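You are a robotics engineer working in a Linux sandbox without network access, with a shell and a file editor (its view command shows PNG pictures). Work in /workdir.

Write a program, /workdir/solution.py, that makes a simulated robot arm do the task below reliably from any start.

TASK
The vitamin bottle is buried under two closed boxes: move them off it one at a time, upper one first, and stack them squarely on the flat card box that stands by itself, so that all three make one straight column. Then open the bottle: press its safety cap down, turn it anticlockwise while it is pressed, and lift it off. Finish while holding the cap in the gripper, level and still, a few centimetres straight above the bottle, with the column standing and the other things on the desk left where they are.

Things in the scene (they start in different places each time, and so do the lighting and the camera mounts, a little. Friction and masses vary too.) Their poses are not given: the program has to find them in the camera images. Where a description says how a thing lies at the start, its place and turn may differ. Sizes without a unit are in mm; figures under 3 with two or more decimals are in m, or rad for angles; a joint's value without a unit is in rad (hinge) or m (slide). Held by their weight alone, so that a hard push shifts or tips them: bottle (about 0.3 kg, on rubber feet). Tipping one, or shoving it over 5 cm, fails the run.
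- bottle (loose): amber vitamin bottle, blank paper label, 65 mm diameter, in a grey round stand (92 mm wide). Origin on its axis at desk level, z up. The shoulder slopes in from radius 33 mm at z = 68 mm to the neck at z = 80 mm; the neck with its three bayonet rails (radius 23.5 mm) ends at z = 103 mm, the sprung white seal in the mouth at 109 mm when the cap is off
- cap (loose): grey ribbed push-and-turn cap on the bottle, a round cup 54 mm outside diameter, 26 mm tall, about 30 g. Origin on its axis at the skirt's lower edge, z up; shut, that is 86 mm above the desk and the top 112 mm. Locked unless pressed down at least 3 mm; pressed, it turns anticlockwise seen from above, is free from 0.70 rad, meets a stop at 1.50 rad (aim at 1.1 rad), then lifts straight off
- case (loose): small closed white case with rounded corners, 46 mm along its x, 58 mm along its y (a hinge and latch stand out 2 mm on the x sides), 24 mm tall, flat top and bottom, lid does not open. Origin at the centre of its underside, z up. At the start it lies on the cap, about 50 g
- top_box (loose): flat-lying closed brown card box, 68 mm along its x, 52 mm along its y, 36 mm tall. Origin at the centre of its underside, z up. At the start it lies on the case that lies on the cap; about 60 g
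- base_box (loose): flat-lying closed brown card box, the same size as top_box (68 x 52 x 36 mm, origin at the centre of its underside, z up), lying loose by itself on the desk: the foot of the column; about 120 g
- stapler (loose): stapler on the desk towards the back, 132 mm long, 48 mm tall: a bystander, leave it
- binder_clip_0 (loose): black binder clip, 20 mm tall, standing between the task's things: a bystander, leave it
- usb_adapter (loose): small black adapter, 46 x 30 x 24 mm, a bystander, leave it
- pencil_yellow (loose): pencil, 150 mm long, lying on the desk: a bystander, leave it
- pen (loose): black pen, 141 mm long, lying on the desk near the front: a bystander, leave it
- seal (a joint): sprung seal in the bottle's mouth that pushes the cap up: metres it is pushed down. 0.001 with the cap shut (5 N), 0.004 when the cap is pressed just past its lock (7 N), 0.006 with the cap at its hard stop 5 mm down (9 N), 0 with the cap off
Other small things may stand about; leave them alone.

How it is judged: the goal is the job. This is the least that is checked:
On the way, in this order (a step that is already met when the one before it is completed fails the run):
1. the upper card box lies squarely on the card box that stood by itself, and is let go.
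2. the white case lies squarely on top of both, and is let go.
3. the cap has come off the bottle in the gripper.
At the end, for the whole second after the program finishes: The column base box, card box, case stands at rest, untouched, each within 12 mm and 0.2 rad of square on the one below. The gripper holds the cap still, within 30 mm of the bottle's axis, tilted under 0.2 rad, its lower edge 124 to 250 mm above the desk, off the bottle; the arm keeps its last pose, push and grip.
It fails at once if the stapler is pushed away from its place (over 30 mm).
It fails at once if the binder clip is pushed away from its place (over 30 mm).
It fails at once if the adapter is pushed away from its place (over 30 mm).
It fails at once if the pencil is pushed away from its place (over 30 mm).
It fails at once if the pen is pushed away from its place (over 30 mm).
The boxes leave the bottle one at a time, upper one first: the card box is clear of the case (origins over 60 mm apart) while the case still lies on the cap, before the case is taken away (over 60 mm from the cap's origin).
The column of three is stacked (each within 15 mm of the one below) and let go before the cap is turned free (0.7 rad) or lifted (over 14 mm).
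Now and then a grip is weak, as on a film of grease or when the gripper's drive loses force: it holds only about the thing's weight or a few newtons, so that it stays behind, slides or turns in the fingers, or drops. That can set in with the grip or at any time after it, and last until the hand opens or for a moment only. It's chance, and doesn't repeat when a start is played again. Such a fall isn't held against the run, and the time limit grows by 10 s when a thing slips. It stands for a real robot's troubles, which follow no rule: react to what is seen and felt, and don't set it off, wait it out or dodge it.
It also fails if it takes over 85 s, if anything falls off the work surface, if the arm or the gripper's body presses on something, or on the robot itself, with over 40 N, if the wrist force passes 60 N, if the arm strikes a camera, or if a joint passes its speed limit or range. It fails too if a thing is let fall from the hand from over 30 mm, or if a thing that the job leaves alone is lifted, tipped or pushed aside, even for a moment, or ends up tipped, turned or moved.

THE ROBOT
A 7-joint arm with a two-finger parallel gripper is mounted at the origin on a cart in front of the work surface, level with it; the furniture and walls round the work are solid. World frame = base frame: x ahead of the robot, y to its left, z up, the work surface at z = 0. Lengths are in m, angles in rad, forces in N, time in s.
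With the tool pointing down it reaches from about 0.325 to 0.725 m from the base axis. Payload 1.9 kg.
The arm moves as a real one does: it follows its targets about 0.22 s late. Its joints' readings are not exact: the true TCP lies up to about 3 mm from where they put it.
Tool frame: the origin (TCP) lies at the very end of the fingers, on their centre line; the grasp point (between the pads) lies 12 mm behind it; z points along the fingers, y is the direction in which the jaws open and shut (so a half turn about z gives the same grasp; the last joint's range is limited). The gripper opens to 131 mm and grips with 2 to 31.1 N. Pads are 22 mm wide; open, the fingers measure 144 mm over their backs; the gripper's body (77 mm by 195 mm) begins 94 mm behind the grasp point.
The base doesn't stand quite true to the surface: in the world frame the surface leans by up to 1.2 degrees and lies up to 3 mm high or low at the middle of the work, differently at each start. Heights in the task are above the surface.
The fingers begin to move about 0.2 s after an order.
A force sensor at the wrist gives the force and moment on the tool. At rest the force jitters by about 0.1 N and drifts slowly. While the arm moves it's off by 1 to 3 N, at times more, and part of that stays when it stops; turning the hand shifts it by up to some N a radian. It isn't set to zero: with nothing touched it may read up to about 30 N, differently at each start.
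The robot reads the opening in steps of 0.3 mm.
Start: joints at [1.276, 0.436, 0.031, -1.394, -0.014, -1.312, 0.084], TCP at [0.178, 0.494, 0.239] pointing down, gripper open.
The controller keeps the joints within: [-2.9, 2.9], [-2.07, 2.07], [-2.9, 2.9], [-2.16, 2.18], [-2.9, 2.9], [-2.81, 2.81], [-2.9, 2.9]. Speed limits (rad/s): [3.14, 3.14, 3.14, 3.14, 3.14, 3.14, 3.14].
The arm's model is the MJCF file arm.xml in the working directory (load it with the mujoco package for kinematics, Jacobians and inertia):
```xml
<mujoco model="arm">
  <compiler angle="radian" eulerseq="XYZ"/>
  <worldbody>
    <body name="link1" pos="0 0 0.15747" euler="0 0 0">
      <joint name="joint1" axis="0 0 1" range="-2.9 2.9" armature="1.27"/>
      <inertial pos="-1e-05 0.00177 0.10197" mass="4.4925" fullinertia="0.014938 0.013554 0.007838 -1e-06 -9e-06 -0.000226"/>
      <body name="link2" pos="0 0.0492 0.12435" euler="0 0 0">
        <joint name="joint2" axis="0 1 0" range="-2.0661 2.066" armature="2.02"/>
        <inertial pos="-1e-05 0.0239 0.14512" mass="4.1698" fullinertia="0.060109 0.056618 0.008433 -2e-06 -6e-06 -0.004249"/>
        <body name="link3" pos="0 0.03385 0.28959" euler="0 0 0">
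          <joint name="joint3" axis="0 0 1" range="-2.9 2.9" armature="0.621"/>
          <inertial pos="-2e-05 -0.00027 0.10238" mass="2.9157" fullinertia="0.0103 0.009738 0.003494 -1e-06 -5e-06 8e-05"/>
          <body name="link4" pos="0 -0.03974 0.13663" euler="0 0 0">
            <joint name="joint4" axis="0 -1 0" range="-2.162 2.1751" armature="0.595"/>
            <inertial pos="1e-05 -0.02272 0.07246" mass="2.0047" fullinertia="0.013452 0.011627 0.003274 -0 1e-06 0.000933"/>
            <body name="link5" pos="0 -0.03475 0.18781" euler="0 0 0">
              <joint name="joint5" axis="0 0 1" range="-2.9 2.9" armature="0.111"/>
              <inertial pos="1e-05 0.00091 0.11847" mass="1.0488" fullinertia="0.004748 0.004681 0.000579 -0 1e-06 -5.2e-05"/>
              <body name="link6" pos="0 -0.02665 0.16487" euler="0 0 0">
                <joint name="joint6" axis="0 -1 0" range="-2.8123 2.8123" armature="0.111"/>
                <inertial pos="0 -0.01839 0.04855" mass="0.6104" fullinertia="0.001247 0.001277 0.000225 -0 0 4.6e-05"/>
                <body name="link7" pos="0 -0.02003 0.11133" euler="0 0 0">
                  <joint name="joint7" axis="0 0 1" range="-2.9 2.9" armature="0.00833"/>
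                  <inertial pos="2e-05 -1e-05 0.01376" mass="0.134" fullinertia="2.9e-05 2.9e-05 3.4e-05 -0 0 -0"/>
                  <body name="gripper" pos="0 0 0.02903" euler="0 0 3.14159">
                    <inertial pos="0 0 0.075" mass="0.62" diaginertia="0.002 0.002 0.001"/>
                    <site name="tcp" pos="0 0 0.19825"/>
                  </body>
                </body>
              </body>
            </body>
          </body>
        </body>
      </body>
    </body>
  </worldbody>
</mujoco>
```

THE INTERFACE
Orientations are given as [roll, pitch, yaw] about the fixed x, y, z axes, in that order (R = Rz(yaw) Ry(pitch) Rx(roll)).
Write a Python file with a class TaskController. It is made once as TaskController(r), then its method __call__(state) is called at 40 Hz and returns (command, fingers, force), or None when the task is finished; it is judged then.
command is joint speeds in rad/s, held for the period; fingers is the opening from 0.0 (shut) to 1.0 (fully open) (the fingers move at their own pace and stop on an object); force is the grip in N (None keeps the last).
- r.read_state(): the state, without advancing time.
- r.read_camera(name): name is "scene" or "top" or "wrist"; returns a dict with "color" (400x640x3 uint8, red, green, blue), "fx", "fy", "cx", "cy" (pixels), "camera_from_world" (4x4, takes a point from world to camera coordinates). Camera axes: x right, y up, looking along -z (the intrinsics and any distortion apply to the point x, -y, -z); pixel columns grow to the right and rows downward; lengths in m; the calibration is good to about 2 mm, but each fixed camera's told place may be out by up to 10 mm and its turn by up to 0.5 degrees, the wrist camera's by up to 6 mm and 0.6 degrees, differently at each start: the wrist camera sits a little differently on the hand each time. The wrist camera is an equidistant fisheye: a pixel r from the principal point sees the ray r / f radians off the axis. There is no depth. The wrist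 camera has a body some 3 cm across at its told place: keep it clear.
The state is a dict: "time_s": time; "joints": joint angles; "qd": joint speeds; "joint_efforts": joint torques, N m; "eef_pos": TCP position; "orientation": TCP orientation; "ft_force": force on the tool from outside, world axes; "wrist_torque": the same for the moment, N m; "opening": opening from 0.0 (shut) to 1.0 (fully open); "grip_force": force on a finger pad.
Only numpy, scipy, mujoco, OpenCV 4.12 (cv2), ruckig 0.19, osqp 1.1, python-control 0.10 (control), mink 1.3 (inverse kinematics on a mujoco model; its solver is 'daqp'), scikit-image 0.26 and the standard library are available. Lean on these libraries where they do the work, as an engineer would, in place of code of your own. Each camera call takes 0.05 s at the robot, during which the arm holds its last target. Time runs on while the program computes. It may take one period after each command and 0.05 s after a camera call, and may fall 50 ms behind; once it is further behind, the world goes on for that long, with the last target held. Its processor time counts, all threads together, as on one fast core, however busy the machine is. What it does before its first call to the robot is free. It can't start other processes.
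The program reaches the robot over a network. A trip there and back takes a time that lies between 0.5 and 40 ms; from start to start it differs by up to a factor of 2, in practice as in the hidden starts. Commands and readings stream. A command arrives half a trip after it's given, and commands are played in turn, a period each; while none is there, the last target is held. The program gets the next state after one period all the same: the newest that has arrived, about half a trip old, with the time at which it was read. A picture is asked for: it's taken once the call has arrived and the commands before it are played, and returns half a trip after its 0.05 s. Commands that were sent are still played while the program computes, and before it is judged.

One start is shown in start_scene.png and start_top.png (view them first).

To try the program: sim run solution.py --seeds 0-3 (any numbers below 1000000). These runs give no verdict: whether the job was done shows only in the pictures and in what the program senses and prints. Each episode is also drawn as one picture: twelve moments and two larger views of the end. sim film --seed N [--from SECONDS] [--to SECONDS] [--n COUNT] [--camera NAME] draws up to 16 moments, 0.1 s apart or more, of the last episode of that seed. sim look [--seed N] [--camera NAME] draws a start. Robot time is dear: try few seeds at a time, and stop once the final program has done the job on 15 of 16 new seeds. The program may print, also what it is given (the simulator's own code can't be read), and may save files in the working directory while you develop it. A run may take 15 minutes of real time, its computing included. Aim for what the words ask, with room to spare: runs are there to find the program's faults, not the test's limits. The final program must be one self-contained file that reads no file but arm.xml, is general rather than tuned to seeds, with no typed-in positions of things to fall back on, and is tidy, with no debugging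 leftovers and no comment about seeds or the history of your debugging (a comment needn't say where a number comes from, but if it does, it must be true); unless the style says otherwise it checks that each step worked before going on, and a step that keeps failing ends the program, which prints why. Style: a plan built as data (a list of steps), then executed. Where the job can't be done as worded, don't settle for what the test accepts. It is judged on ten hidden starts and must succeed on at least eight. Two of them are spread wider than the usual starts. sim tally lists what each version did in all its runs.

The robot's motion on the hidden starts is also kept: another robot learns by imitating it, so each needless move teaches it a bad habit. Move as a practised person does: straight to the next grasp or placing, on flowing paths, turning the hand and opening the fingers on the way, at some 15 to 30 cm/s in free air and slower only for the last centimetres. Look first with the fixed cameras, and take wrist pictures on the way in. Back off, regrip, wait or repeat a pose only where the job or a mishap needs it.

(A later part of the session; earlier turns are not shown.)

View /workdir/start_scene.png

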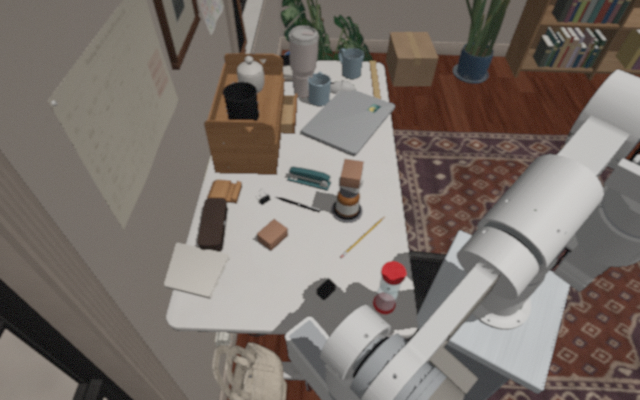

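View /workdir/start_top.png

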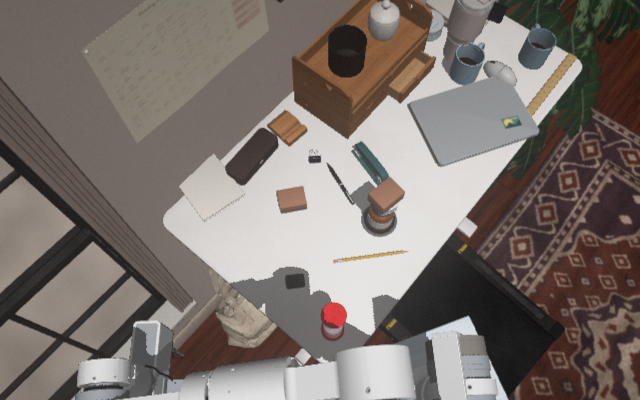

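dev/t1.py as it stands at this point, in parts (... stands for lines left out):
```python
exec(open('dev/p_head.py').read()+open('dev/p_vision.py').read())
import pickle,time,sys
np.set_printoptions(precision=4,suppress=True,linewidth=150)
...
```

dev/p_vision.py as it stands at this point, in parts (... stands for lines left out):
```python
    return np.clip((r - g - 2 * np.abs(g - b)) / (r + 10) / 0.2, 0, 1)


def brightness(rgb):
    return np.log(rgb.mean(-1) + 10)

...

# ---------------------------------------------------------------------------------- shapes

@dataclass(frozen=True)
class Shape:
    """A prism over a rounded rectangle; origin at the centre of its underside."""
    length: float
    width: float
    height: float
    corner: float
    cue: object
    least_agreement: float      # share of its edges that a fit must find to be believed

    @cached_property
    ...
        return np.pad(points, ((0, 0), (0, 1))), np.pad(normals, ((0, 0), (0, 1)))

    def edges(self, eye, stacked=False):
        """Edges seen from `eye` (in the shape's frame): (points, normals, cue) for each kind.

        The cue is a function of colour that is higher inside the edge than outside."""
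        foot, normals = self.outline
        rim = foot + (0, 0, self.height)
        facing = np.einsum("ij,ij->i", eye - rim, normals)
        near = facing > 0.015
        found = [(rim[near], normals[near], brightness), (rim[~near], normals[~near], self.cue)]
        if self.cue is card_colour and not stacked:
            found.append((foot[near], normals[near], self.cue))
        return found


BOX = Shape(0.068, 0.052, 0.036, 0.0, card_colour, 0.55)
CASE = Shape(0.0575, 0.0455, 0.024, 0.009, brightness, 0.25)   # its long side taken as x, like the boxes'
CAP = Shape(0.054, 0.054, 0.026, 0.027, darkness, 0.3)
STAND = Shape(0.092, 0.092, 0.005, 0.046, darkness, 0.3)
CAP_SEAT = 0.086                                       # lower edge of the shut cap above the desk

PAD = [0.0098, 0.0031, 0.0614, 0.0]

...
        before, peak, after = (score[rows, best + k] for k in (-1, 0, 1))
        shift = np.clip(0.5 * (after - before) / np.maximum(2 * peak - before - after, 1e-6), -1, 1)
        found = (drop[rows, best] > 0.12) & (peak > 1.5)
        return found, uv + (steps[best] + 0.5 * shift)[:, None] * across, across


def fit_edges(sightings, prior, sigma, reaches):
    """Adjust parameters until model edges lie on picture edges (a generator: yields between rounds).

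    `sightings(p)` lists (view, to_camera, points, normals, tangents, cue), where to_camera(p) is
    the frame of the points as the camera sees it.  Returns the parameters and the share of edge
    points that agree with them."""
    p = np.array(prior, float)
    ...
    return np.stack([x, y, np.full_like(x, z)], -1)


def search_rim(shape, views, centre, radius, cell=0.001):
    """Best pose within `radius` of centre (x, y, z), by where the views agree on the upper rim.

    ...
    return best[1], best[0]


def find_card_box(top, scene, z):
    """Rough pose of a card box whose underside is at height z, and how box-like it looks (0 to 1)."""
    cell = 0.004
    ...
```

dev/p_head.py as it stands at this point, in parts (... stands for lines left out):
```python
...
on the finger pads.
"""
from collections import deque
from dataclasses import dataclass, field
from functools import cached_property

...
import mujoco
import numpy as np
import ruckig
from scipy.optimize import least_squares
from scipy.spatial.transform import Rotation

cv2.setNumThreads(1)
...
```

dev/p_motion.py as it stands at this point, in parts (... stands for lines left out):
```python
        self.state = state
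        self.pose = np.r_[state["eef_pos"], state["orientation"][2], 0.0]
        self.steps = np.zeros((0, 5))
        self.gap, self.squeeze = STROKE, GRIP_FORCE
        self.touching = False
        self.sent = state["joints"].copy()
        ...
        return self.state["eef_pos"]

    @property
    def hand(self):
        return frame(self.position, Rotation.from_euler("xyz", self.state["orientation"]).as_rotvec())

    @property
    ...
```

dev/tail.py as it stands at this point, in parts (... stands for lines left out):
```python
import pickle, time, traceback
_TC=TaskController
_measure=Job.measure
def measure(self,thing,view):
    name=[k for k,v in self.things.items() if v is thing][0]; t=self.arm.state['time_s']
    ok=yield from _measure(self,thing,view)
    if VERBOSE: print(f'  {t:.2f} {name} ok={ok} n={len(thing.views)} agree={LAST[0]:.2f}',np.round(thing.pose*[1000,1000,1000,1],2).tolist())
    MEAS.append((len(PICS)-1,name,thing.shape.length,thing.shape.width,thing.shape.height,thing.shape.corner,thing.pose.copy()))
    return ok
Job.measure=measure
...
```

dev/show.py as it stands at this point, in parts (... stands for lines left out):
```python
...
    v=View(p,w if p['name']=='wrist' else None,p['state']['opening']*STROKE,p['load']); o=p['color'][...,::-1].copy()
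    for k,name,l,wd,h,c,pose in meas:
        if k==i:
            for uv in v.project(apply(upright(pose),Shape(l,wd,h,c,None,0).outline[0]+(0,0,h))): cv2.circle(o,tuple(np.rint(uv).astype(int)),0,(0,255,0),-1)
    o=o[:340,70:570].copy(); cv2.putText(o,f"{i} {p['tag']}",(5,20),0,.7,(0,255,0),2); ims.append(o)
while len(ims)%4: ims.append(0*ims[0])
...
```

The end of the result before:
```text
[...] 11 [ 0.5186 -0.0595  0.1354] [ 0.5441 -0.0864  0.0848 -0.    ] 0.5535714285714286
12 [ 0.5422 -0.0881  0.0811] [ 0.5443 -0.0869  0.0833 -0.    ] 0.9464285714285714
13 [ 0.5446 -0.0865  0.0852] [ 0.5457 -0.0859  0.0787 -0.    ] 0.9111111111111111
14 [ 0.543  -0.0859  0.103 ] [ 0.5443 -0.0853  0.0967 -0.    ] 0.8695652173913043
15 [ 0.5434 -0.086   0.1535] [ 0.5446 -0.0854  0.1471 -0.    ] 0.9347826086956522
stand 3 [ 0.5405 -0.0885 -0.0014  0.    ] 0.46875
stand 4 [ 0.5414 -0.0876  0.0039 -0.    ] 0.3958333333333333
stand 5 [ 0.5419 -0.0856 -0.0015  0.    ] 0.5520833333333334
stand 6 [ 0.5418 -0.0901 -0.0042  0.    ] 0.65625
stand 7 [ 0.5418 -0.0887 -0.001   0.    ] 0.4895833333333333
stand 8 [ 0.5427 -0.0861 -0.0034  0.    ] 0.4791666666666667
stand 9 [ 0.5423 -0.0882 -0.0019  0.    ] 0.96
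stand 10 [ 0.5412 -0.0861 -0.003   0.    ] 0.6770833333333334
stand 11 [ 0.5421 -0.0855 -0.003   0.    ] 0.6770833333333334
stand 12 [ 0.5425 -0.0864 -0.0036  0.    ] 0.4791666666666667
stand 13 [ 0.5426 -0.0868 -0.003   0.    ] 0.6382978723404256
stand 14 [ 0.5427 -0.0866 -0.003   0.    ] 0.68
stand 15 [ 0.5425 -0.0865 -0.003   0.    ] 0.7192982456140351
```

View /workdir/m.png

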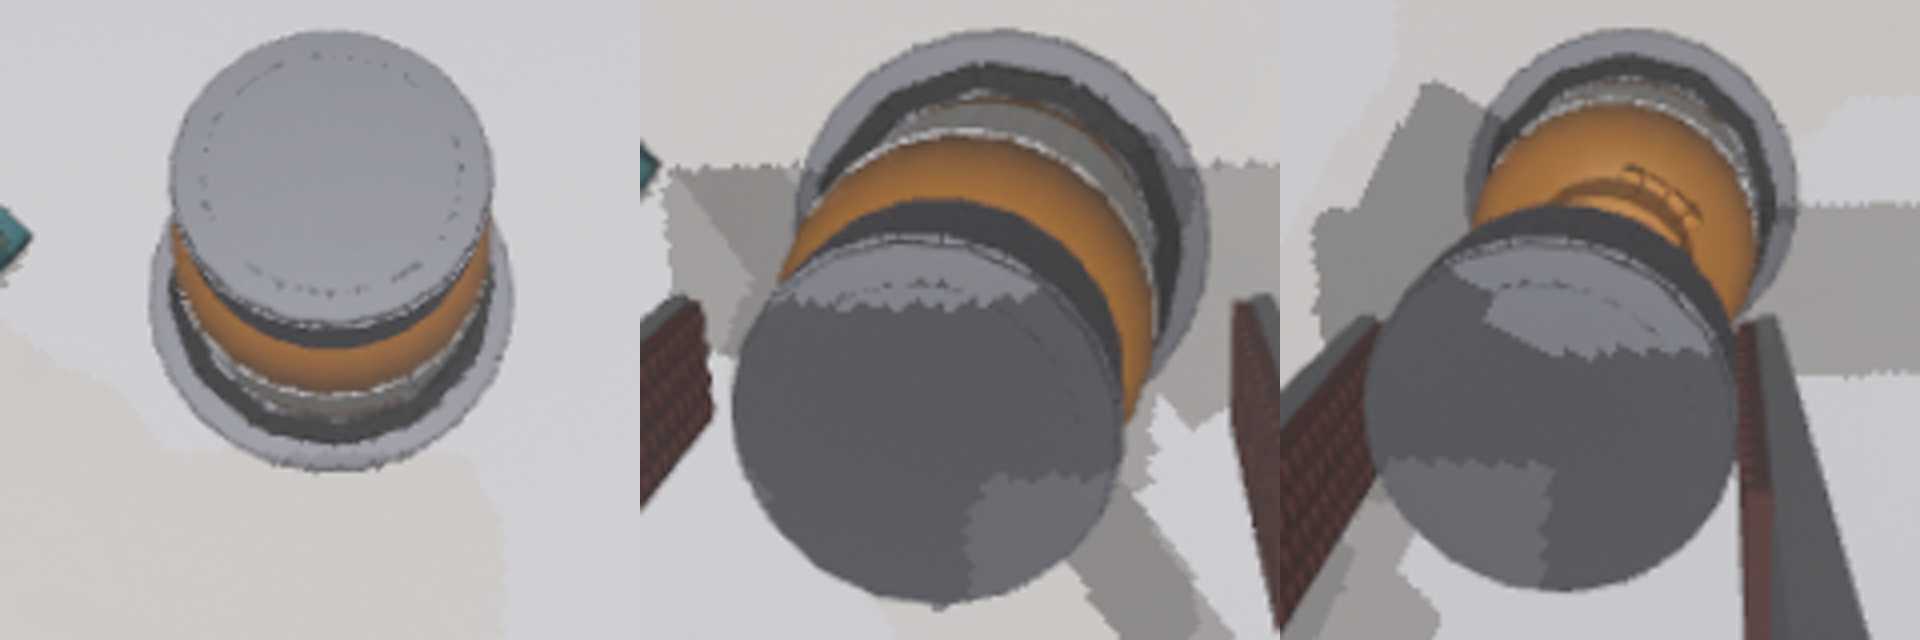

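```bash
cd /workdir; python - <<'E'
s=open('dev/p_vision.py').read()
s=s.replace("near = facing > 0.015","near = facing * self.height > 0.0004")
s=s.replace('''def brightness(rgb):''','''def white_colour(rgb):
    return np.clip((rgb.min(-1) - 75) / 20, 0, 1) * (np.ptp(rgb, axis=-1) < 0.12 * rgb.max(-1))


def grey_colour(rgb):
    r, _, b = np.moveaxis(rgb, -1, 0)
    return np.clip(2 - np.abs((b - r) / (b + 10) - 0.13) / 0.05, 0, 1) * (b > 35)


def brightness(rgb):''')
s=s.replace("    cue: object\n","    colour: object              # how well a colour fits its top, 0 to 1\n    cue: object                 # a function of colour that falls across its outline\n")
s=s.replace("0.0, card_colour, 0.55","0.0, card_colour, card_colour, 0.55").replace("0.009, brightness,","0.009, white_colour, brightness,").replace("0.027, darkness","0.027, grey_colour, darkness").replace("0.046, darkness","0.046, grey_colour, darkness")
s=s.replace('''for each kind.

        The cue is a function of colour that is higher inside the edge than outside."""''','''for each kind."""''')
s=s.replace('''        return found


BOX''','''        return found

    def on_its_sides(self):
        """The same thing standing on its long side and on its short side."""
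        return [replace(self, length=length, width=self.height, height=height, corner=0.0)
                for length, height in ((self.length, self.width), (self.width, self.length))]


BOX''')
a=s.index("def search_rim"); b=s.index("def find_card_box")
s=s[:a]+'''def search_rim(shape, views, centre, radius, cell, penalty):
    """Best pose within `radius` of centre (x, y, z), and its score, less penalty(x, y) for the place.

    The views are laid over each other at the height of the upper rim.  Any edge along the rim
    counts, however faint; a side that faces the camera and shows no edge counts against."""
    margin = np.hypot(shape.length, shape.width) / 2 + 2 * cell
    grid = plane_grid(centre, centre[2] + shape.height, radius + margin, cell)
    size = len(grid)
    maps, fill = np.zeros((4, size, size), np.float32), np.ones((size, size), np.float32)
    for view in views:
        rgb = view.colours(view.project(grid.reshape(-1, 3)).reshape(size, size, 2))
        colour = shape.colour(rgb)
        level = brightness(rgb) + (0 if shape.colour is white_colour else 2 * colour)
        gx, gy = np.gradient(cv2.GaussianBlur(level.astype(np.float32), (0, 0), 0.8))
        seen = view.sees(grid[::2, ::2].reshape(-1, 3)).reshape(grid[::2, ::2].shape[:2])
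        seen = cv2.resize(seen.astype(np.float32), (size, size)) > 0.99
        power = gx * gx + gy * gy
        maps[:2] -= seen * np.array([gx, gy]) / (np.sqrt(power) + 0.05) / 2
        maps[2:] += seen * np.array([gx * gx - gy * gy, 2 * gx * gy]) / (power + 0.012 ** 2) / 2
        fill = np.minimum(fill, np.where(seen, colour, 1))
        yield
    maps = np.array([cv2.GaussianBlur(m, (0, 0), 0.8) for m in maps]) / len(views)
    span = 2 * round(radius / cell) + 1
    inner = (slice((size - span) // 2, (size + span) // 2),) * 2
    place = (0.6 * (cv2.GaussianBlur(fill, (0, 0), shape.width / 5 / cell)[inner] - 1)
             - penalty(grid[inner][..., 0], grid[inner][..., 1]))
    windows = np.lib.stride_tricks.sliding_window_view(maps, (span, span), axis=(1, 2))
    eyes = np.array([view.pose[:2, 3] - centre[:2] for view in views])
    best = (None, -np.inf)
    for k, yaw in enumerate([0.0] if shape is CAP else np.arange(0, PI, PI / 48)):
        points, normals = (apply(upright([0, 0, 0, yaw]), part)[:, :2] for part in shape.outline)
        i, j = np.rint(points.T / cell).astype(int) + (size - span) // 2
        nx, ny = normals.T.astype(np.float32)
        score = np.tensordot([nx, ny, nx * nx - ny * ny, 2 * nx * ny], windows[:, i, j], 2) / len(points)
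        score += place - 0.4 * np.clip((eyes @ normals.T - 0.02) / 0.04, 0, 1).mean()
        at = np.unravel_index(np.argmax(score), score.shape)
        if score[at] > best[1]:
            best = (np.r_[grid[inner][at][:2], centre[2], yaw], score[at])
        if k % 16 == 15:
            yield
    return best


'''+s[b:]
open('dev/p_vision.py','w').write(s)
s=open('dev/p_head.py').read()
s=s.replace("dataclass, field","dataclass, field, replace").replace("from scipy.optimize import least_squares\n","")
open('dev/p_head.py','w').write(s)
E
cat > dev/p_task.py <<'E'


# ---------------------------------------------------------------------------------- the task

FREE_SPEED, CLOSE_SPEED, TOUCH_SPEED = 0.28, 0.16, 0.018
CAP_GRIP_FORCE = 30.0
HEADROOM = 0.022           # between what the hand carries and what it passes over
CLUTTER_HEIGHT = 0.05      # the tallest bystander among the task's things
PRESS_FORCE, CAP_TRAVEL = 14.0, 0.005
CAP_TURN, CAP_STOP, CAP_FREE = 1.1, 1.5, 0.7
CAP_END_HEIGHT = 0.15      # of the held cap's lower edge above the desk
TRIES = 5


class Mishap(Exception):
    """A step did not work.  The plan goes back to that step's `retry_from`."""


@dataclass
class Thing:
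    shape: Shape
    grip_height: float              # of the fingertips above the underside
    pose: np.ndarray = None         # x, y, z of the underside, yaw of the long side
    doubt: float = 0.0              # how far from `pose` it may be; 0 once the wrist camera has it
    z_doubt: float = 0.006
    rests_on: str = "bottle"        # or "column" or "desk"
    lost_at: np.ndarray = None      # where to look for it, if its place is not known
    views: list = field(default_factory=list)

    @property
    def top(self):
        return self.pose[2] + self.shape.height

    @property
    def finger_room(self):
        """Between each open finger and the thing."""
        return 0.008 if self.rests_on == "desk" else 0.014

    @property
    def views_needed(self):
        """The case is as white as the desk, so no one picture shows all of its outline."""
        return 3 if self.shape is CASE else 1

    def rim(self):
        return apply(upright(self.pose), self.shape.outline[0][::3] + (0, 0, self.shape.height))

    def expect(self, pose, doubt, z_doubt):
        self.pose, self.doubt, self.z_doubt, self.views = np.array(pose, float), doubt, z_doubt, []


@dataclass
class Grasp:
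    thing: Thing
    turn: float                     # the hand's yaw less the thing's
    width: float

    @property
    def pose(self):
        return np.r_[self.thing.pose + (0, 0, self.thing.grip_height, self.turn), 0.0]

    @property
    def gap(self):
        return self.width + 2 * self.thing.finger_room


def sideways(change):
    """How far a change of pose moves the fingers sideways."""
    return np.linalg.norm(np.asarray(change) * (1, 1, 0, 0.04, 0.04), axis=-1)


def pause(seconds):
    for _ in range(round(seconds / DT)):
        yield


class Job:
    """The steps of the plan and what they know about the scene."""

    def __init__(self, robot):
        self.robot, self.arm = robot, Arm()
        self.arm.start(robot.read_state())
        self.things = {"base_box": Thing(BOX, 0.017, rests_on="desk"), "top_box": Thing(BOX, 0.017),
                       "case": Thing(CASE, 0.007), "cap": Thing(CAP, 0.008)}
        self.held = None
        self.departure = self.arm.goal
        self.cap_angle = 0.0
        self.last_picture = 0.0

    # ------------------------------------------------------------------ looking

    def load(self):
        """Bounds of the held thing in the tool frame."""
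        if self.held:
            thing = self.held.thing
            half = np.array([thing.shape.length + thing.shape.width - self.held.width, self.held.width]) / 2
            return (np.r_[-half - 0.003, thing.grip_height - thing.shape.height - 0.003],
                    np.r_[half + 0.003, thing.grip_height + 0.003])

    def picture(self):
        self.shot = self.robot.read_camera("wrist")
        self.last_picture = self.arm.state["time_s"]
        return View(self.shot, self.wrist, self.arm.opening, self.load())

    def worth_a_picture(self, thing):
        """Whether a picture is still needed of the thing, and one taken now would show it well."""
        if len(thing.views) >= thing.views_needed or self.arm.state["time_s"] - self.last_picture < 0.35:
            return False
        shot = dict(self.shot, camera_from_world=np.linalg.inv(self.arm.hand @ self.wrist.told))
        view = View(shot, self.wrist, self.arm.opening, self.load())
        eye = view.pose[:3, 3]
        new = all(np.linalg.norm(eye - old.pose[:3, 3]) > 0.04 for old in thing.views)
        near = np.linalg.norm(eye[:2] - thing.pose[:2]) < (0.26 if thing.shape is CASE else 0.21)
        return new and near and view.sees(thing.rim()).mean() > 0.85

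    def measure(self, thing, view=None):
        """Improve a thing's pose with the pictures of it, and say whether that worked."""
        views = (thing.views + [view] * bool(view))[-4:]
        if thing.shape is not CASE and thing.rests_on != "desk" and views[-1].sees(thing.rim()).mean() > 0.85:
            views = views[-1:]
        pose = thing.pose
        if thing.doubt or len(thing.views) < thing.views_needed:
            centre, radius = thing.pose[:3], thing.doubt or 0.012
            pose, _ = yield from search_rim(
                thing.shape, views, centre, radius, max(0.001, radius / 18),
                lambda x, y: 0.06 * ((x - centre[0]) ** 2 + (y - centre[1]) ** 2) / radius ** 2)
            pose[3] = nearest(pose[3], thing.pose[3])
        pose, agree = yield from fit_pose(thing.shape, views, pose, (0.005, 0.005, thing.z_doubt, 0.1),
                                          (5, 2), thing.rests_on == "column")
        if agree < thing.shape.least_agreement:
            return False
        thing.pose, thing.doubt, thing.views = pose, 0.0, views
        self.infer_below(thing)
        return True

    def infer_below(self, thing):
        """What lies under a thing on the bottle is just below it."""
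        pile = [self.things[name] for name in ("top_box", "case", "cap")]
        for upper, lower in zip(pile, pile[1:]):
            if upper is thing and upper.rests_on == lower.rests_on == "bottle" and not lower.views:
                lower.expect(upper.pose - (0, 0, lower.shape.height, 0), 0.014, 0.002)
                self.infer_below(lower)
        if thing is pile[-1] and thing.rests_on == "bottle" and self.cap_angle == 0:
            self.bottle = thing.pose[:3] - (0, 0, CAP_SEAT)

    def desk_height(self, xy):
        marks = np.array([self.bottle, self.things["base_box"].pose[:3]])
        return np.average(marks[:, 2], weights=1 / (np.linalg.norm(marks[:, :2] - xy, axis=1) + 0.01))

    # ------------------------------------------------------------------ moving

    def obstacles(self, without=None):
        """(x, y, top) of the things that the hand has to keep clear of."""
        return [self.bottle + (0, 0, CAP_SEAT + CAP.height)] + [
            np.r_[thing.pose[:2], thing.top] for thing in self.things.values()
            if thing is not without and thing.lost_at is None]

    def floor(self, end=None):
        """Lowest safe fingertip height along a path, with a funnel down to the pose at its end."""
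        hang = HEADROOM + (self.held.thing.grip_height if self.held else 0)
        obstacles = self.obstacles(self.held and self.held.thing)

        def height(path):
            low = np.full(len(path), CLUTTER_HEIGHT + hang)
            for x, y, top in obstacles:
                near = np.hypot(path[:, 0] - x, path[:, 1] - y) < 0.1
                low[near] = np.maximum(low[near], top + hang)
            if end is None:
                return low
            off = sideways(path - end)
            crowded = any(0.04 < np.hypot(x - end[0], y - end[1]) < 0.125 and top > end[2]
                          for x, y, top in obstacles)
            return np.minimum(np.maximum(low, end[2] + np.minimum(0.8 * off, 0.06)),
                              end[2] - 0.003 + (10 if crowded else 3) * off)

        return height

    def cruise_height(self, end):
        """Height that clears everything under the straight line to a pose."""
        return self.floor()(np.linspace(self.arm.goal, end, 30)).max() + 0.002

    def awkwardness(self, pose, grasp):
        """Cost of a hand pose, in radians of turning that it is worth to avoid it."""
        def patch(x, y, z):
            return apply(hand_frame(pose), np.array(np.meshgrid(x, y, z)).reshape(3, -1).T)

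        body = patch(np.linspace(-0.045, 0.045, 5), np.linspace(-0.105, 0.105, 13), -0.106)
        cost = 8 * maybe_solid(self.fixed, body).mean()
        for x, y, top in self.obstacles(grasp.thing):
            cost += 40 * np.mean((np.hypot(body[:, 0] - x, body[:, 1] - y) < 0.04) & (body[:, 2] < top + 0.008))
        if pose[2] < CLUTTER_HEIGHT - 0.012:
            across = np.linspace(grasp.width / 2 + 0.005, grasp.gap / 2 + 0.01, 4)
            fingers = patch(np.linspace(-0.014, 0.014, 7), np.r_[across, -across], 0.0)
            cost += 50 * maybe_solid(grasp.thing.views, fingers).mean()
        twist = abs(pose[3] - np.arctan2(pose[1], pose[0]))
        return cost + max(twist - 1.3, 0) + 100 * (twist > 2.6)

    def head_for(self, pose):
        """Queue the way up and across to above a pose."""
        arm = self.arm
        if sideways(pose - arm.goal) > 0.007 and self.cruise_height(pose) > arm.goal[2] + 0.003:
            arm.rise_to(self.cruise_height(pose), FREE_SPEED)
        arm.glide_to(pose, FREE_SPEED, floor=self.floor(self.departure))

    def descend_to(self, pose):
        """Queue the way down so that it flows out of the way across."""
        arm = self.arm
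        arm.rise_to(pose[2], CLOSE_SPEED if arm.goal[2] - pose[2] < 0.07 else FREE_SPEED, floor=self.floor(pose))

    def look(self, target, others, least_share):
        """Take a wrist picture and measure the target, and those of the others that it shows well."""
        view = self.picture()
        if not self.wrist.calibrated:
            yield from self.wrist.calibrate([view])
        found = view.sees(target.rim()).mean() >= least_share and (yield from self.measure(target, view))
        return found, [(thing, view) for thing in others if view.sees(thing.rim()).mean() > 0.7]

    def reach(self, thing, choose, support=None):
        """Bring the open fingers round a thing, measuring it and its future support on the way."""
        arm, others = self.arm, [support] * bool(support)
        grasp, descending, misses = choose(), False, 0
        self.head_for(grasp.pose)
        while True:
            yield
            if arm.position[2] > self.departure[2] + 0.03 or sideways(arm.goal - arm.pose) < 0.01:
                arm.gap = grasp.gap
            if (not descending and not thing.doubt and len(thing.views) >= min(thing.views_needed, 2)
                    and sideways(arm.goal - arm.pose) < 0.1):
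                self.descend_to(grasp.pose)
                descending = True
            left = sideways(arm.goal - arm.measured_pose)
            last = left < 0.025 and arm.state["time_s"] - self.last_picture > 0.2
            if not (last or left > 0.07 and any(map(self.worth_a_picture, [thing, *others]))):
                continue
            yaw = thing.pose[3]
            found, also_seen = yield from self.look(thing, others, 0.15 if last else 0.7)
            if abs(thing.pose[3] - yaw) > 0.3 or grasp.turn is None:
                grasp = choose()
            if descending and sideways(grasp.pose - arm.goal) > 0.008:
                arm.brake()
                self.departure, descending = arm.goal, False
            if descending:
                arm.shift(grasp.pose - arm.goal, CLOSE_SPEED)
            else:
                self.head_for(grasp.pose)
            arrived = last and found and sideways(grasp.pose - arm.measured_pose) < 0.03
            if arrived and not descending:
                self.descend_to(grasp.pose)
            for other, view in also_seen:
                if other.rests_on == "desk" or other.doubt:
                    yield from self.measure(other, view)
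            if arrived:
                break
            misses += last and not found
            if misses == 2:
                arm.brake()
                self.departure, thing.lost_at = arm.goal, thing.pose[:3].copy()
                raise Mishap("it is not where it should be")
        arm.gap, zero = grasp.gap, arm.upward_force(20)
        while len(arm.steps):
            yield
            if arm.upward_force(2) - zero > 9:
                arm.stop()
                self.departure = arm.goal
                arm.rise_to(thing.top + HEADROOM, CLOSE_SPEED)
                thing.expect(thing.pose, 0.02, 0.004)
                raise Mishap("a finger met something on the way down")
        return grasp

    def finish_move(self):
        while len(self.arm.steps):
            yield

    # ------------------------------------------------------------------ gripping

    def close_on(self, grasp, force):
        arm = self.arm
        arm.gap, arm.squeeze, arm.touching = 0.0, force, True
        for _ in range(round(1.0 / DT)):
            if arm.opening > grasp.width + 0.008:
                self.force_zero = arm.upward_force(5)
            yield
            if arm.state["grip_force"] > 0.8 * force or arm.opening < grasp.width - 0.015:
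                break
        yield from pause(0.05)
        if abs(arm.opening - grasp.width) > 0.003 or self.grip_is_weak():
            complaint = f"the fingers shut to {arm.opening * 1000:.0f} mm with {arm.state['grip_force']:.0f} N"
            yield from self.let_go(grasp)
            grasp.thing.expect(grasp.thing.pose, 0.016, 0.003)
            raise Mishap(complaint)
        self.held = grasp

    def grip_is_weak(self):
        return self.arm.state["grip_force"] < 0.4 * self.arm.squeeze

    def let_go(self, grasp):
        arm = self.arm
        self.held, arm.gap = None, grasp.gap
        for _ in range(round(1.0 / DT)):
            if arm.opening > arm.gap - 0.006:
                break
            yield
        arm.touching, self.departure = False, arm.goal

    def check_hold(self):
        """Called every period: raises if the held thing has left the fingers."""
        arm, grasp = self.arm, self.held
        if grasp and arm.opening < grasp.width - 0.005:
            self.held, grasp.thing.lost_at = None, arm.position.copy()
            arm.brake()
            arm.gap, arm.touching, self.departure = grasp.gap, False, arm.goal
            raise Mishap("it slipped out of the fingers")

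    def touch_down(self, z, watch=()):
        """Follow the queued way down and creep on until the load rests, with the fingertips near z.

        Pictures of the watched things are collected on the way.  A weak grip passes on no force,
        so the creep also ends a little below z."""
        arm = self.arm
        arm.shift([0, 0, z - 0.005 - arm.goal[2], 0, 0], TOUCH_SPEED, max(len(arm.steps) - 6, 0))
        zero = arm.upward_force(20)
        while len(arm.steps):
            yield
            above = arm.position[2] - z
            arm.touching = above < 0.012
            if above > 0.035:
                zero = arm.upward_force(20)
                for thing in filter(self.worth_a_picture, watch):
                    thing.views.append(self.picture())
            elif arm.upward_force(2) - zero > (3.0 if above < 0.005 else 6.0):
                arm.stop()

    # ------------------------------------------------------------------ after a slip

    def find_again(self, thing):
        """Look for a thing that has left the fingers: on the bottle, on the column or on the desk."""
        arm, spot = self.arm, thing.lost_at[:2]
        others = self.obstacles()
        perches = [max((o for o in others if np.linalg.norm(o[:2] - foot[:2]) < 0.04), key=lambda o: o[2])
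                   for foot in (self.bottle, self.things["base_box"].pose)]
        if thing.shape is CAP:
            perches[0] = self.bottle + (0, 0, CAP_SEAT + 0.001)
        yield from self.finish_move()
        yield from pause(0.3)
        views = [self.picture()]
        for perch, name in zip(perches, ("bottle", "column")):
            if np.linalg.norm(perch[:2] - spot) < 0.06:
                candidate = replace(thing, rests_on=name)
                candidate.expect(np.r_[perch, thing.pose[3]], 0.025, 0.003)
                if views[0].sees(candidate.rim()).mean() > 0.6:
                    rating, pose = yield from self.rate(thing.shape, views, perch, 0.03, [])
                    if rating > 0.9:
                        return self.found(thing, pose, name, views)
        yaw = np.clip(arm.goal[3], *(np.arctan2(spot[1], spot[0]) + np.array([-1.3, 1.3])))
        for offsets in ([(-0.06, -0.05), (-0.06, 0.05)], [(-0.13, 0.0), (0.02, 0.0)]):
            for offset in offsets:
                xy = apply(upright(np.r_[spot, 0, yaw]), np.r_[offset, 0])[:2]
                xy *= np.clip(np.linalg.norm(xy), REACH[0] + 0.04, REACH[1] - 0.08) / np.linalg.norm(xy)
                arm.rise_to(max(arm.goal[2], 0.2), FREE_SPEED)
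                self.head_for(np.r_[xy, 0, yaw, 0])
                yield from self.finish_move()
                arm.gap = STROKE
                yield from pause(0.15)
                views.append(self.picture())
            recent = views[-3:]
            desk = np.r_[spot, self.desk_height(spot)]
            options = []
            for shape, centre, radius, name in (
                    [(thing.shape, perch, 0.035, name) for perch, name in zip(perches, ("bottle", "column"))
                     if np.linalg.norm(perch[:2] - spot) < 0.15]
                    + [(shape, desk, 0.15, "desk") for shape in [thing.shape, *thing.shape.on_its_sides()]]):
                rating, pose = yield from self.rate(shape, recent, centre, radius, perches * (name == "desk"))
                options.append((rating, pose, shape, name))
            rating, pose, shape, name = max(options, key=lambda option: option[0])
            if rating > 0.6:
                if shape is not thing.shape:
                    raise Mishap("it has fallen on its side")
                return self.found(thing, pose, name, recent)
        raise Mishap("it can't be found")

    def rate(self, shape, views, centre, radius, avoid):
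        """The best pose for a shape near a place, with a rating of how well it fits the views."""
        def penalty(x, y):
            return 0 * x + sum(np.hypot(x - a[0], y - a[1]) < 0.042 for a in avoid)

        pose, score = yield from search_rim(shape, views, centre, radius, max(0.001, radius / 60), penalty)
        pose, agree = yield from fit_pose(shape, views, pose, (0.005, 0.005, 0.003, 0.1), (5, 3, 2))
        return score + agree, pose

    def found(self, thing, pose, rests_on, views):
        thing.expect(pose, 0.0, 0.003)
        thing.rests_on, thing.views, thing.lost_at = rests_on, views, None
        self.departure = self.arm.goal

    # ------------------------------------------------------------------ steps of the plan

    def survey(self):
        """Find the two card boxes with the fixed cameras."""
        yield
        self.fixed = [View(self.robot.read_camera(name)) for name in ("top", "scene")]
        self.shot = self.robot.read_camera("wrist")
        self.wrist = WristCamera(np.linalg.inv(self.shot["camera_from_world"] @ self.arm.hand))
        for name, z in (("base_box", 0.0), ("top_box", CAP_SEAT + CAP.height + CASE.height)):
            pose, score = find_card_box(*self.fixed, z)
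            if score < 0.4:
                raise Mishap(f"the fixed cameras don't show the {name}")
            self.things[name].expect(pose, 0.03, 0.006)
        self.infer_below(self.things["top_box"])

    def stacking_pose(self, grasp, support, yaw):
        """The handiest hand pose from this yaw that sets the load squarely on the support; its cost."""
        yaws = nearest(support.pose[3] + grasp.turn, yaw) + np.array([-PI, 0, PI])
        poses = [np.r_[support.pose[:2], support.top + grasp.thing.grip_height, turned, 0.0] for turned in yaws]
        costs = [abs(pose[3] - yaw) + self.awkwardness(pose, grasp) for pose in poses]
        return poses[np.argmin(costs)], min(costs)

    def choose_grasp(self, thing, support):
        """The grasp that needs the least turning, there and on to the support, and meets nothing."""
        shape, now = thing.shape, self.arm.pose[3]
        if shape is CASE and thing.doubt and thing.rests_on == "bottle":
            thing.pose[3] = now + PI / 2        # not seen yet: don't turn the hand on a guess
            return Grasp(thing, -PI / 2, shape.length)
        ahead = nearest(thing.pose[3], now) - thing.pose[3]
        options = []
        for quarter in range(-3, 4):
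            lengthwise = quarter % 2
            grasp = Grasp(thing, ahead + quarter * PI / 2, shape.length if lengthwise else shape.width)
            cost = abs(grasp.pose[3] - now) + self.awkwardness(grasp.pose, grasp)
            cost += self.stacking_pose(grasp, support, grasp.pose[3])[1]
            # the case has its hinge and latch on the long sides; a box is best held by those
            cost += 6.0 * (1 - lengthwise) if shape is CASE else 0.8 * lengthwise
            options.append((cost, grasp))
        return min(options, key=lambda option: option[0])[1]

    def pick(self, name, onto):
        """Grip the card box or the case."""
        thing, support = self.things[name], self.things[onto]
        if thing.lost_at is not None:
            yield from self.find_again(thing)
            support.expect(support.pose, 0.015, 0.002)
        grasp = yield from self.reach(thing, lambda: self.choose_grasp(thing, support), support)
        yield from self.close_on(grasp, GRIP_FORCE)

    def stack(self, name, onto, uncovers):
        """Carry the held thing to its support, set it down, let go and see that it lies square."""
        arm, grasp = self.arm, self.held
        thing, support, below = self.things[name], self.things[onto], self.things[uncovers]
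        self.departure, arm.touching = arm.goal, False
        pose = self.stacking_pose(grasp, support, arm.goal[3])[0]
        self.head_for(pose)
        misses = 0
        while support.doubt:
            yield
            there = sideways(arm.goal - arm.measured_pose) < 0.01
            if self.worth_a_picture(support) or there and arm.state["time_s"] - self.last_picture > 0.3:
                found, _ = yield from self.look(support, [], 0.1)
                pose = self.stacking_pose(grasp, support, pose[3])[0]
                self.head_for(pose)
                misses += there and not found
                if misses == 3:
                    raise Abort(f"the {onto} can't be seen")
        self.descend_to(pose + (0, 0, 0.005, 0, 0))
        yield from self.touch_down(pose[2], [below] * (below.shape is CASE))
        thing.rests_on, self.held, arm.gap = "column", None, grasp.gap
        thing.expect(np.r_[pose[:2], support.top, pose[3] - grasp.turn], 0.015, 0.002)
        if below.views and below.doubt:
            yield from self.measure(below)
        yield from self.let_go(grasp)
        view = self.picture()
        arm.rise_to(self.cruise_height(np.r_[below.pose, 0]), FREE_SPEED)
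        if not (yield from self.measure(thing, view)):
            thing.lost_at = thing.pose[:3].copy()
            raise Mishap("it can't be seen on the column")
        off = np.linalg.norm(thing.pose[:2] - support.pose[:2])
        askew = abs(nearest(thing.pose[3] - support.pose[3], 0, PI / 2))
        print(f"{name} lies on {onto}, {off * 1000:.1f} mm and {askew:.2f} rad from square")
        if off > 0.007 or askew > 0.12:
            raise Mishap("it does not lie square")

    def grip_cap(self):
        """Grip the cap, with room to turn it."""
        cap = self.things["cap"]
        if cap.lost_at is not None:
            yield from self.find_again(cap)
        now, turn = self.arm.goal[3], CAP_TURN - self.cap_angle

        def grasp_at(yaw):
            return Grasp(cap, yaw - cap.pose[3], CAP.width)

        def cost(yaw):
            sweep = [grasp_at(yaw + share * turn) for share in (0, 0.5, 1)]
            return abs(yaw - now) + sum(self.awkwardness(grasp.pose, grasp) for grasp in sweep) / 2

        yaw = min(now + np.linspace(-2, 2, 11), key=cost)
        grasp = yield from self.reach(cap, lambda: grasp_at(yaw))
        yield from self.close_on(grasp, CAP_GRIP_FORCE)
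        self.grip_z = self.arm.position[2]

    def press_and_turn(self):
        """Press the cap to its stop and turn it anticlockwise, feeling that it stays down."""
        arm = self.arm
        if self.cap_angle >= CAP_TURN:
            return

        def push(count):
            return arm.upward_force(count) - self.force_zero

        def keep_pressing(least):
            """Trim the push for one period; start afresh if the grip doesn't pass it on."""
            if not len(arm.steps) or not arm.steps[0, 2]:
                arm.pose[2] -= np.clip(0.0005 * (PRESS_FORCE - push(3)), -0.005, 0.005) * DT
            yield
            sunk = self.grip_z - arm.position[2]
            if self.grip_is_weak() or sunk > CAP_TRAVEL + 0.004 or push(5) < least:
                arm.stop()
                yield from self.let_go(self.held)
                raise Mishap(f"the grip gave way with the cap turned {self.cap_angle:.2f} rad")

        arm.shift([0, 0, -CAP_TRAVEL - 0.003, 0, 0], 0.022)
        deadline = arm.state["time_s"] + 3.0
        while push(3) < PRESS_FORCE - 3 or self.grip_z - arm.position[2] < CAP_TRAVEL - 0.0015:
            yield from keep_pressing(-np.inf if arm.state["time_s"] < deadline else np.inf)
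        start = arm.measured_pose[3] - self.cap_angle
        arm.shift([0, 0, 0, CAP_TURN - self.cap_angle, 0], FREE_SPEED)
        while self.cap_angle < CAP_TURN - 0.05:
            yield from keep_pressing(6.0)
            self.cap_angle = arm.measured_pose[3] - start
        self.cap_angle = CAP_TURN

    def lift_cap(self):
        """Lift the cap straight off, see that the bottle stays behind, and hold the cap still."""
        arm, cap, grasp = self.arm, self.things["cap"], self.held
        end = np.r_[self.bottle + (0, 0, CAP_END_HEIGHT + cap.grip_height), arm.goal[3], 0.0]
        self.departure = arm.goal
        if cap.rests_on == "bottle":
            arm.rise_to(self.grip_z + 0.022, 0.05)
            arm.rise_to(end[2], 0.1, delay=len(arm.steps) - 8)
            while arm.position[2] < self.grip_z + 0.012:
                yield
            if (yield from self.bottle_came_along(self.picture())):
                arm.brake()
                arm.rise_to(self.grip_z + 0.004, 0.05)
                yield from self.touch_down(self.grip_z)
                yield from self.let_go(grasp)
                self.cap_angle = CAP_TURN - (CAP_STOP - CAP_FREE - 0.03)
                cap.expect(cap.pose, 0.014, 0.002)
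                raise Mishap("the cap is still locked")
        else:
            arm.rise_to(end[2], FREE_SPEED)
            arm.glide_to(end, FREE_SPEED, floor=self.floor(self.departure))
        arm.touching = False
        yield from self.finish_move()
        yield from pause(0.4)
        view = self.picture()
        view.blockers.pop()
        expected = np.r_[view.hand[:3, 3] - (0, 0, cap.grip_height), 0.0]
        pose, agree = yield from fit_pose(CAP, [view], expected, (0.004, 0.002, 0.006, 0.1), (8, 4, 2))
        slid = np.linalg.norm(pose - expected)
        print(f"the cap is held {(pose[2] - self.bottle[2]) * 1000:.0f} mm above the desk, "
              f"{np.linalg.norm(pose[:2] - self.bottle[:2]) * 1000:.1f} mm from the bottle's axis "
              f"({slid * 1000:.1f} {agree:.2f})")
        if self.grip_is_weak() or slid > 0.006 or agree < 0.5:
            seat = self.bottle[2] + CAP_SEAT + 0.001
            arm.shift(np.r_[self.bottle[:2] - pose[:2], seat + 0.028 - pose[2], 0, 0], CLOSE_SPEED)
            arm.shift([0, 0, -0.023, 0, 0], 0.04, len(arm.steps) - 6)
            yield from self.touch_down(arm.goal[2] - 0.005)
            yield from self.let_go(grasp)
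            cap.rests_on = "bottle"
            cap.expect(np.r_[self.bottle[:2], seat, 0], 0.014, 0.004)
            raise Mishap("the cap is not held firmly, so it is set down for a new grip")

    def bottle_came_along(self, view):
        """Whether the bottle's stand is better seen as far above the desk as the hand has risen."""
        risen = view.hand[2, 3] - self.grip_z
        fits = []
        for z in (0, risen):
            fits.append((yield from fit_pose(STAND, [view], np.r_[self.bottle + (0, 0, z), 0],
                                             (0.003, 0.003, 0.004, 0.1), (4, 2))))
        pose, agree = max(fits, key=lambda fit: fit[1])
        print('  stand',[(round((f[0][2]-self.bottle[2])*1000,1),round(f[1],2)) for f in fits],round(risen*1000,1))
        return agree > STAND.least_agreement and pose[2] - self.bottle[2] > 0.6 * risen


# ---------------------------------------------------------------------------------- the plan

@dataclass(frozen=True)
class Step:
    title: str
    action: object
    arguments: tuple = ()
    retry_from: str = None          # the step to go back to after a mishap; by default itself


PLAN = [
    Step("find the boxes", Job.survey),
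    Step("pick the card box", Job.pick, ("top_box", "base_box")),
    Step("stack the card box", Job.stack, ("top_box", "base_box", "case"), "pick the card box"),
    Step("pick the case", Job.pick, ("case", "top_box")),
    Step("stack the case", Job.stack, ("case", "top_box", "cap"), "pick the case"),
    Step("grip the cap", Job.grip_cap),
    Step("press and turn the cap", Job.press_and_turn, (), "grip the cap"),
    Step("lift the cap off", Job.lift_cap, (), "grip the cap"),
]


class TaskController:
    """Executes PLAN, one period at a time."""

    def __init__(self, r):
        self.job = Job(r)
        self.run = self.execute()

    def execute(self):
        titles = [step.title for step in PLAN]
        failures = dict.fromkeys(titles, 0)
        index = 0
        while index < len(PLAN):
            step = PLAN[index]
            try:
                for _ in step.action(self.job, *step.arguments):
                    yield
                    self.job.check_hold()
                index += 1
            except Mishap as mishap:
                failures[step.title] += 1
                print(f"{self.job.arm.state['time_s']:.1f} s, {step.title}: {mishap}")
                if failures[step.title] == TRIES or isinstance(mishap, Abort):
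                    print(f"Giving up on the step '{step.title}'.")
                    return
                index = titles.index(step.retry_from or step.title)
        print(f"Done after {self.job.arm.state['time_s']:.1f} s.")

    def __call__(self, state):
        self.job.arm.sense(state)
        try:
            next(self.run)
        except StopIteration:
            return None
        return self.job.arm.command()
E
python - <<'E'
s=open('dev/p_task.py').read()
s=s.replace('''@dataclass
class Thing:''','''class Abort(Mishap):
    """A mishap that no new try can mend."""


@dataclass
class Thing:''').replace(" or grasp.turn is None"," or guessed").replace("            yaw = thing.pose[3]\n","            yaw, guessed = thing.pose[3], thing.shape is CASE and thing.doubt\n")
s=s.replace("CAP_GRIP_FORCE = 30.0","GRIP_FORCE, CAP_GRIP_FORCE = 16.0, 30.0")
open('dev/p_task.py','w').write(s)
s=open('dev/p_motion.py').read()
s=s.replace("STROKE, GRIP_FORCE","STROKE, None")
s=s.replace('''    @property
    def hand(self):''','''    @property
    def measured_pose(self):
        return np.r_[self.position, nearest(self.state["orientation"][2], self.pose[3], 2 * PI), self.pose[4]]

    @property
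    def hand(self):''')
s+='''
    def stop(self):
        """Stop on meeting something: take back what the target is ahead of the hand, downwards."""
        self.steps = self.steps[:0]
        self.pose[2] = max(self.pose[2], self.position[2] + 0.0005)
'''
open('dev/p_motion.py','w').write(s)
s=open('dev/tail.py').read()
s=s.replace("def measure(self,thing,view):","def measure(self,thing,view=None):").replace("MEAS.append((len(PICS)-1","MEAS.append((len(PICS)-1")
s=s.replace("class _R:",'''_rate=Job.rate
def rate(self,shape,views,centre,radius,avoid):
    r,p=yield from _rate(self,shape,views,centre,radius,avoid)
    print(f'  {self.arm.state["time_s"]:.1f} rate h={shape.height} r={radius} -> {r:.2f} agree {LAST[0]:.2f}',np.round(p*[1000,1000,1000,1],2).tolist())
    MEAS.append((len(PICS)-1,'',shape.length,shape.width,shape.height,shape.corner,p.copy()))
    return r,p
Job.rate=rate
class _R:''')
open('dev/tail.py','w').write(s)
E
sed -i 's/Shape(l,wd,h,c,None,0)/Shape(l,wd,h,c,None,None,0)/' dev/show.py
dev/go.sh 0-2
```

```text
seed 0: ran (31.77 s, 0.82 s of it while the program computed)
  peaks (forces smoothed over 0.04 s; joint_speed as a share of its limit): {'wrist_N': 25.75, 'joint_speed': 0.38}
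  printed:
      1.98 top_box ok=True n=1 agree=0.75 [473.49, -137.99, 135.01, 0.05]
      2.13 base_box ok=True n=1 agree=0.98 [538.88, 100.32, -4.91, 1.51]
      3.18 top_box ok=True n=1 agree=0.66 [479.29, -143.07, 131.81, 0.05]
      3.31 base_box ok=True n=2 agree=0.73 [536.63, 102.15, 2.5, 1.52]
      7.48 top_box ok=True n=1 agree=0.66 [539.17, 107.49, 39.96, 1.52]
    top_box lies on base_box, 5.9 mm and 0.00 rad from square
      8.72 case ok=True n=1 agree=0.28 [469.45, -141.0, 107.96, 3.54]
      9.17 case ok=False n=1 agree=0.16 [469.45, -141.0, 107.96, 3.54]
      9.43 case ok=False n=1 agree=0.17 [469.45, -141.0, 107.96, 3.54]
    9.7 s, pick the case: it is not where it should be
      10.4 rate h=0.024 r=0.03 -> 0.46 agree 0.31 [477.9, -139.59, 107.97, 1.92]
      13.9 rate h=0.024 r=0.035 -> 0.61 agree 0.34 [479.89, -144.35, 107.54, 1.94]
      14.2 rate h=0.024 r=0.15 -> 0.65 agree 0.41 [557.88, -280.29, -5.33, -0.01]
      14.5 rate h=0.0455 r=0.15 -> 0.44 agree 0.25 [502.97, 2.79, -4.08, 2.85]
      14.7 rate h=0.0575 r=0.15 -> 0.42 agree 0.26 [437.95, -279.35, -3.71, 2.52]
      15.85 case ok=True n=4 agree=0.36 [558.23, -280.92, -7.04, -0.01]
    16.6 s, pick the case: a finger met something on the way down
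      16.59 case ok=False n=0 agree=0.00 [558.23, -280.92, -7.04, -0.01]
      16.81 case ok=False n=0 agree=0.00 [558.23, -280.92, -7.04, -0.01]
    17.0 s, pick the case: it is not where it should be
      20.3 rate h=0.024 r=0.15 -> 0.34 agree 0.16 [441.6, -192.21, -2.45, 2.5]
      20.5 rate h=0.0455 r=0.15 -> 0.32 agree 0.17 [456.17, -192.86, -1.84, 2.22]
      20.7 rate h=0.0575 r=0.15 -> 0.30 agree 0.15 [487.88, -217.06, -1.57, 2.84]
      23.4 rate h=0.024 r=0.15 -> 0.33 agree 0.20 [509.43, -346.38, -2.52, 1.56]
      23.7 rate h=0.0455 r=0.15 -> 0.28 agree 0.12 [525.97, -198.68, -1.97, 0.76]
      23.9 rate h=0.0575 r=0.15 -> 0.30 agree 0.17 [526.06, -199.15, -1.78, 0.88]
    23.9 s, pick the case: it can't be found
      26.8 rate h=0.024 r=0.15 -> 0.28 agree 0.14 [436.29, -185.59, -1.74, 2.23]
      27.1 rate h=0.0455 r=0.15 -> 0.35 agree 0.19 [452.32, -183.34, -2.38, 2.15]
      27.3 rate h=0.0575 r=0.15 -> 0.34 agree 0.20 [452.17, -183.74, -2.32, 2.06]
      30.0 rate h=0.024 r=0.15 -> 0.32 agree 0.19 [509.3, -350.08, -2.11, 1.56]
      30.2 rate h=0.0455 r=0.15 -> 0.27 agree 0.12 [525.97, -198.67, -2.03, 0.75]
      30.5 rate h=0.0575 r=0.15 -> 0.29 agree 0.16 [525.98, -199.07, -1.75, 0.88]
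    30.5 s, pick the case: it can't be found
    Giving up on the step 'pick the case'.
    mount [-2.2  4.  -3.2] True
    TAG 754812
seed 1: ran (22.37 s)
  peaks (forces smoothed over 0.04 s; joint_speed as a share of its limit): {'wrist_N': 16.13, 'joint_speed': 0.67}
  printed:
      1.88 top_box ok=True n=1 agree=0.77 [421.1, 169.62, 133.11, 2.02]
      2.02 base_box ok=False n=0 agree=0.51 [442.32, 20.67, 0.0, 0.21]
      2.20 top_box ok=True n=1 agree=0.89 [422.1, 170.27, 131.57, 2.02]
      2.32 base_box ok=True n=1 agree=1.00 [448.01, 7.34, -2.69, 0.2]
      6.54 case ok=True n=3 agree=0.64 [420.66, 171.14, 108.98, 0.61]
      6.92 top_box ok=True n=1 agree=0.96 [449.43, 6.7, 33.37, 0.19]
    top_box lies on base_box, 1.6 mm and 0.01 rad from square
      8.36 case ok=True n=4 agree=0.57 [420.62, 171.13, 109.15, 0.61]
      11.99 case ok=True n=1 agree=0.53 [450.17, 6.37, 69.18, 0.2]
    case lies on top_box, 0.8 mm and 0.01 rad from square
      13.56 cap ok=True n=1 agree=0.77 [418.55, 170.51, 83.05, 0.0]
      13.87 cap ok=True n=1 agree=0.86 [417.36, 170.86, 82.7, 0.0]
    16.1 s, press and turn the cap: the grip gave way with the cap turned 0.00 rad
      16.13 cap ok=True n=1 agree=0.79 [417.42, 170.58, 82.62, 0.0]
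      stand [(np.float64(-0.7), np.float64(1.0)), (np.float64(12.1), np.float64(0.63))] 12.5
    the cap is held 150 mm above the desk, 0.2 mm from the bottle's axis (0.1 0.67)
    Done after 21.1 s.
    mount [ 3.3  3.1 -2.5] True
    TAG 264311
seed 2: ran (22.17 s)
  peaks (forces smoothed over 0.04 s; joint_speed as a share of its limit): {'wrist_N': 14.81, 'joint_speed': 0.53}
  printed:
      2.16 base_box ok=True n=1 agree=0.97 [446.37, 76.21, -2.17, 0.58]
      2.98 top_box ok=True n=1 agree=0.84 [590.78, -131.49, 129.99, 1.72]
      3.20 base_box ok=True n=2 agree=0.75 [446.66, 74.99, -5.43, 0.57]
      3.45 top_box ok=True n=1 agree=0.97 [592.62, -131.7, 127.74, 1.72]
      3.57 base_box ok=True n=3 agree=0.76 [451.0, 78.09, -4.96, 0.58]
      7.42 case ok=True n=3 agree=0.72 [588.59, -131.1, 105.61, 3.27]
      7.79 top_box ok=True n=1 agree=1.00 [451.06, 78.48, 29.68, 0.59]
    top_box lies on base_box, 0.4 mm and 0.01 rad from square
      9.68 case ok=True n=4 agree=0.59 [588.59, -131.36, 105.51, 3.27]
      13.40 case ok=True n=1 agree=0.45 [449.57, 81.8, 65.58, 3.72]
    case lies on top_box, 3.6 mm and 0.00 rad from square
      15.09 cap ok=True n=1 agree=0.71 [590.11, -131.19, 79.14, 3.14]
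      15.56 cap ok=True n=1 agree=0.82 [592.35, -130.72, 78.3, 3.14]
      stand [(np.float64(-1.1), np.float64(1.0)), (np.float64(12.8), np.float64(0.64))] 13.3
    the cap is held 149 mm above the desk, 1.3 mm from the bottle's axis (1.4 0.91)
    Done after 20.9 s.
    mount [-1.2  3.9 -0.2] True
    TAG 962264
seed 0 drawn, picture: /workdir/pics/film_20_0.png
seed 1 drawn, picture: /workdir/pics/film_20_1.png
seed 2 drawn, picture: /workdir/pics/film_20_2.png
3 run
```

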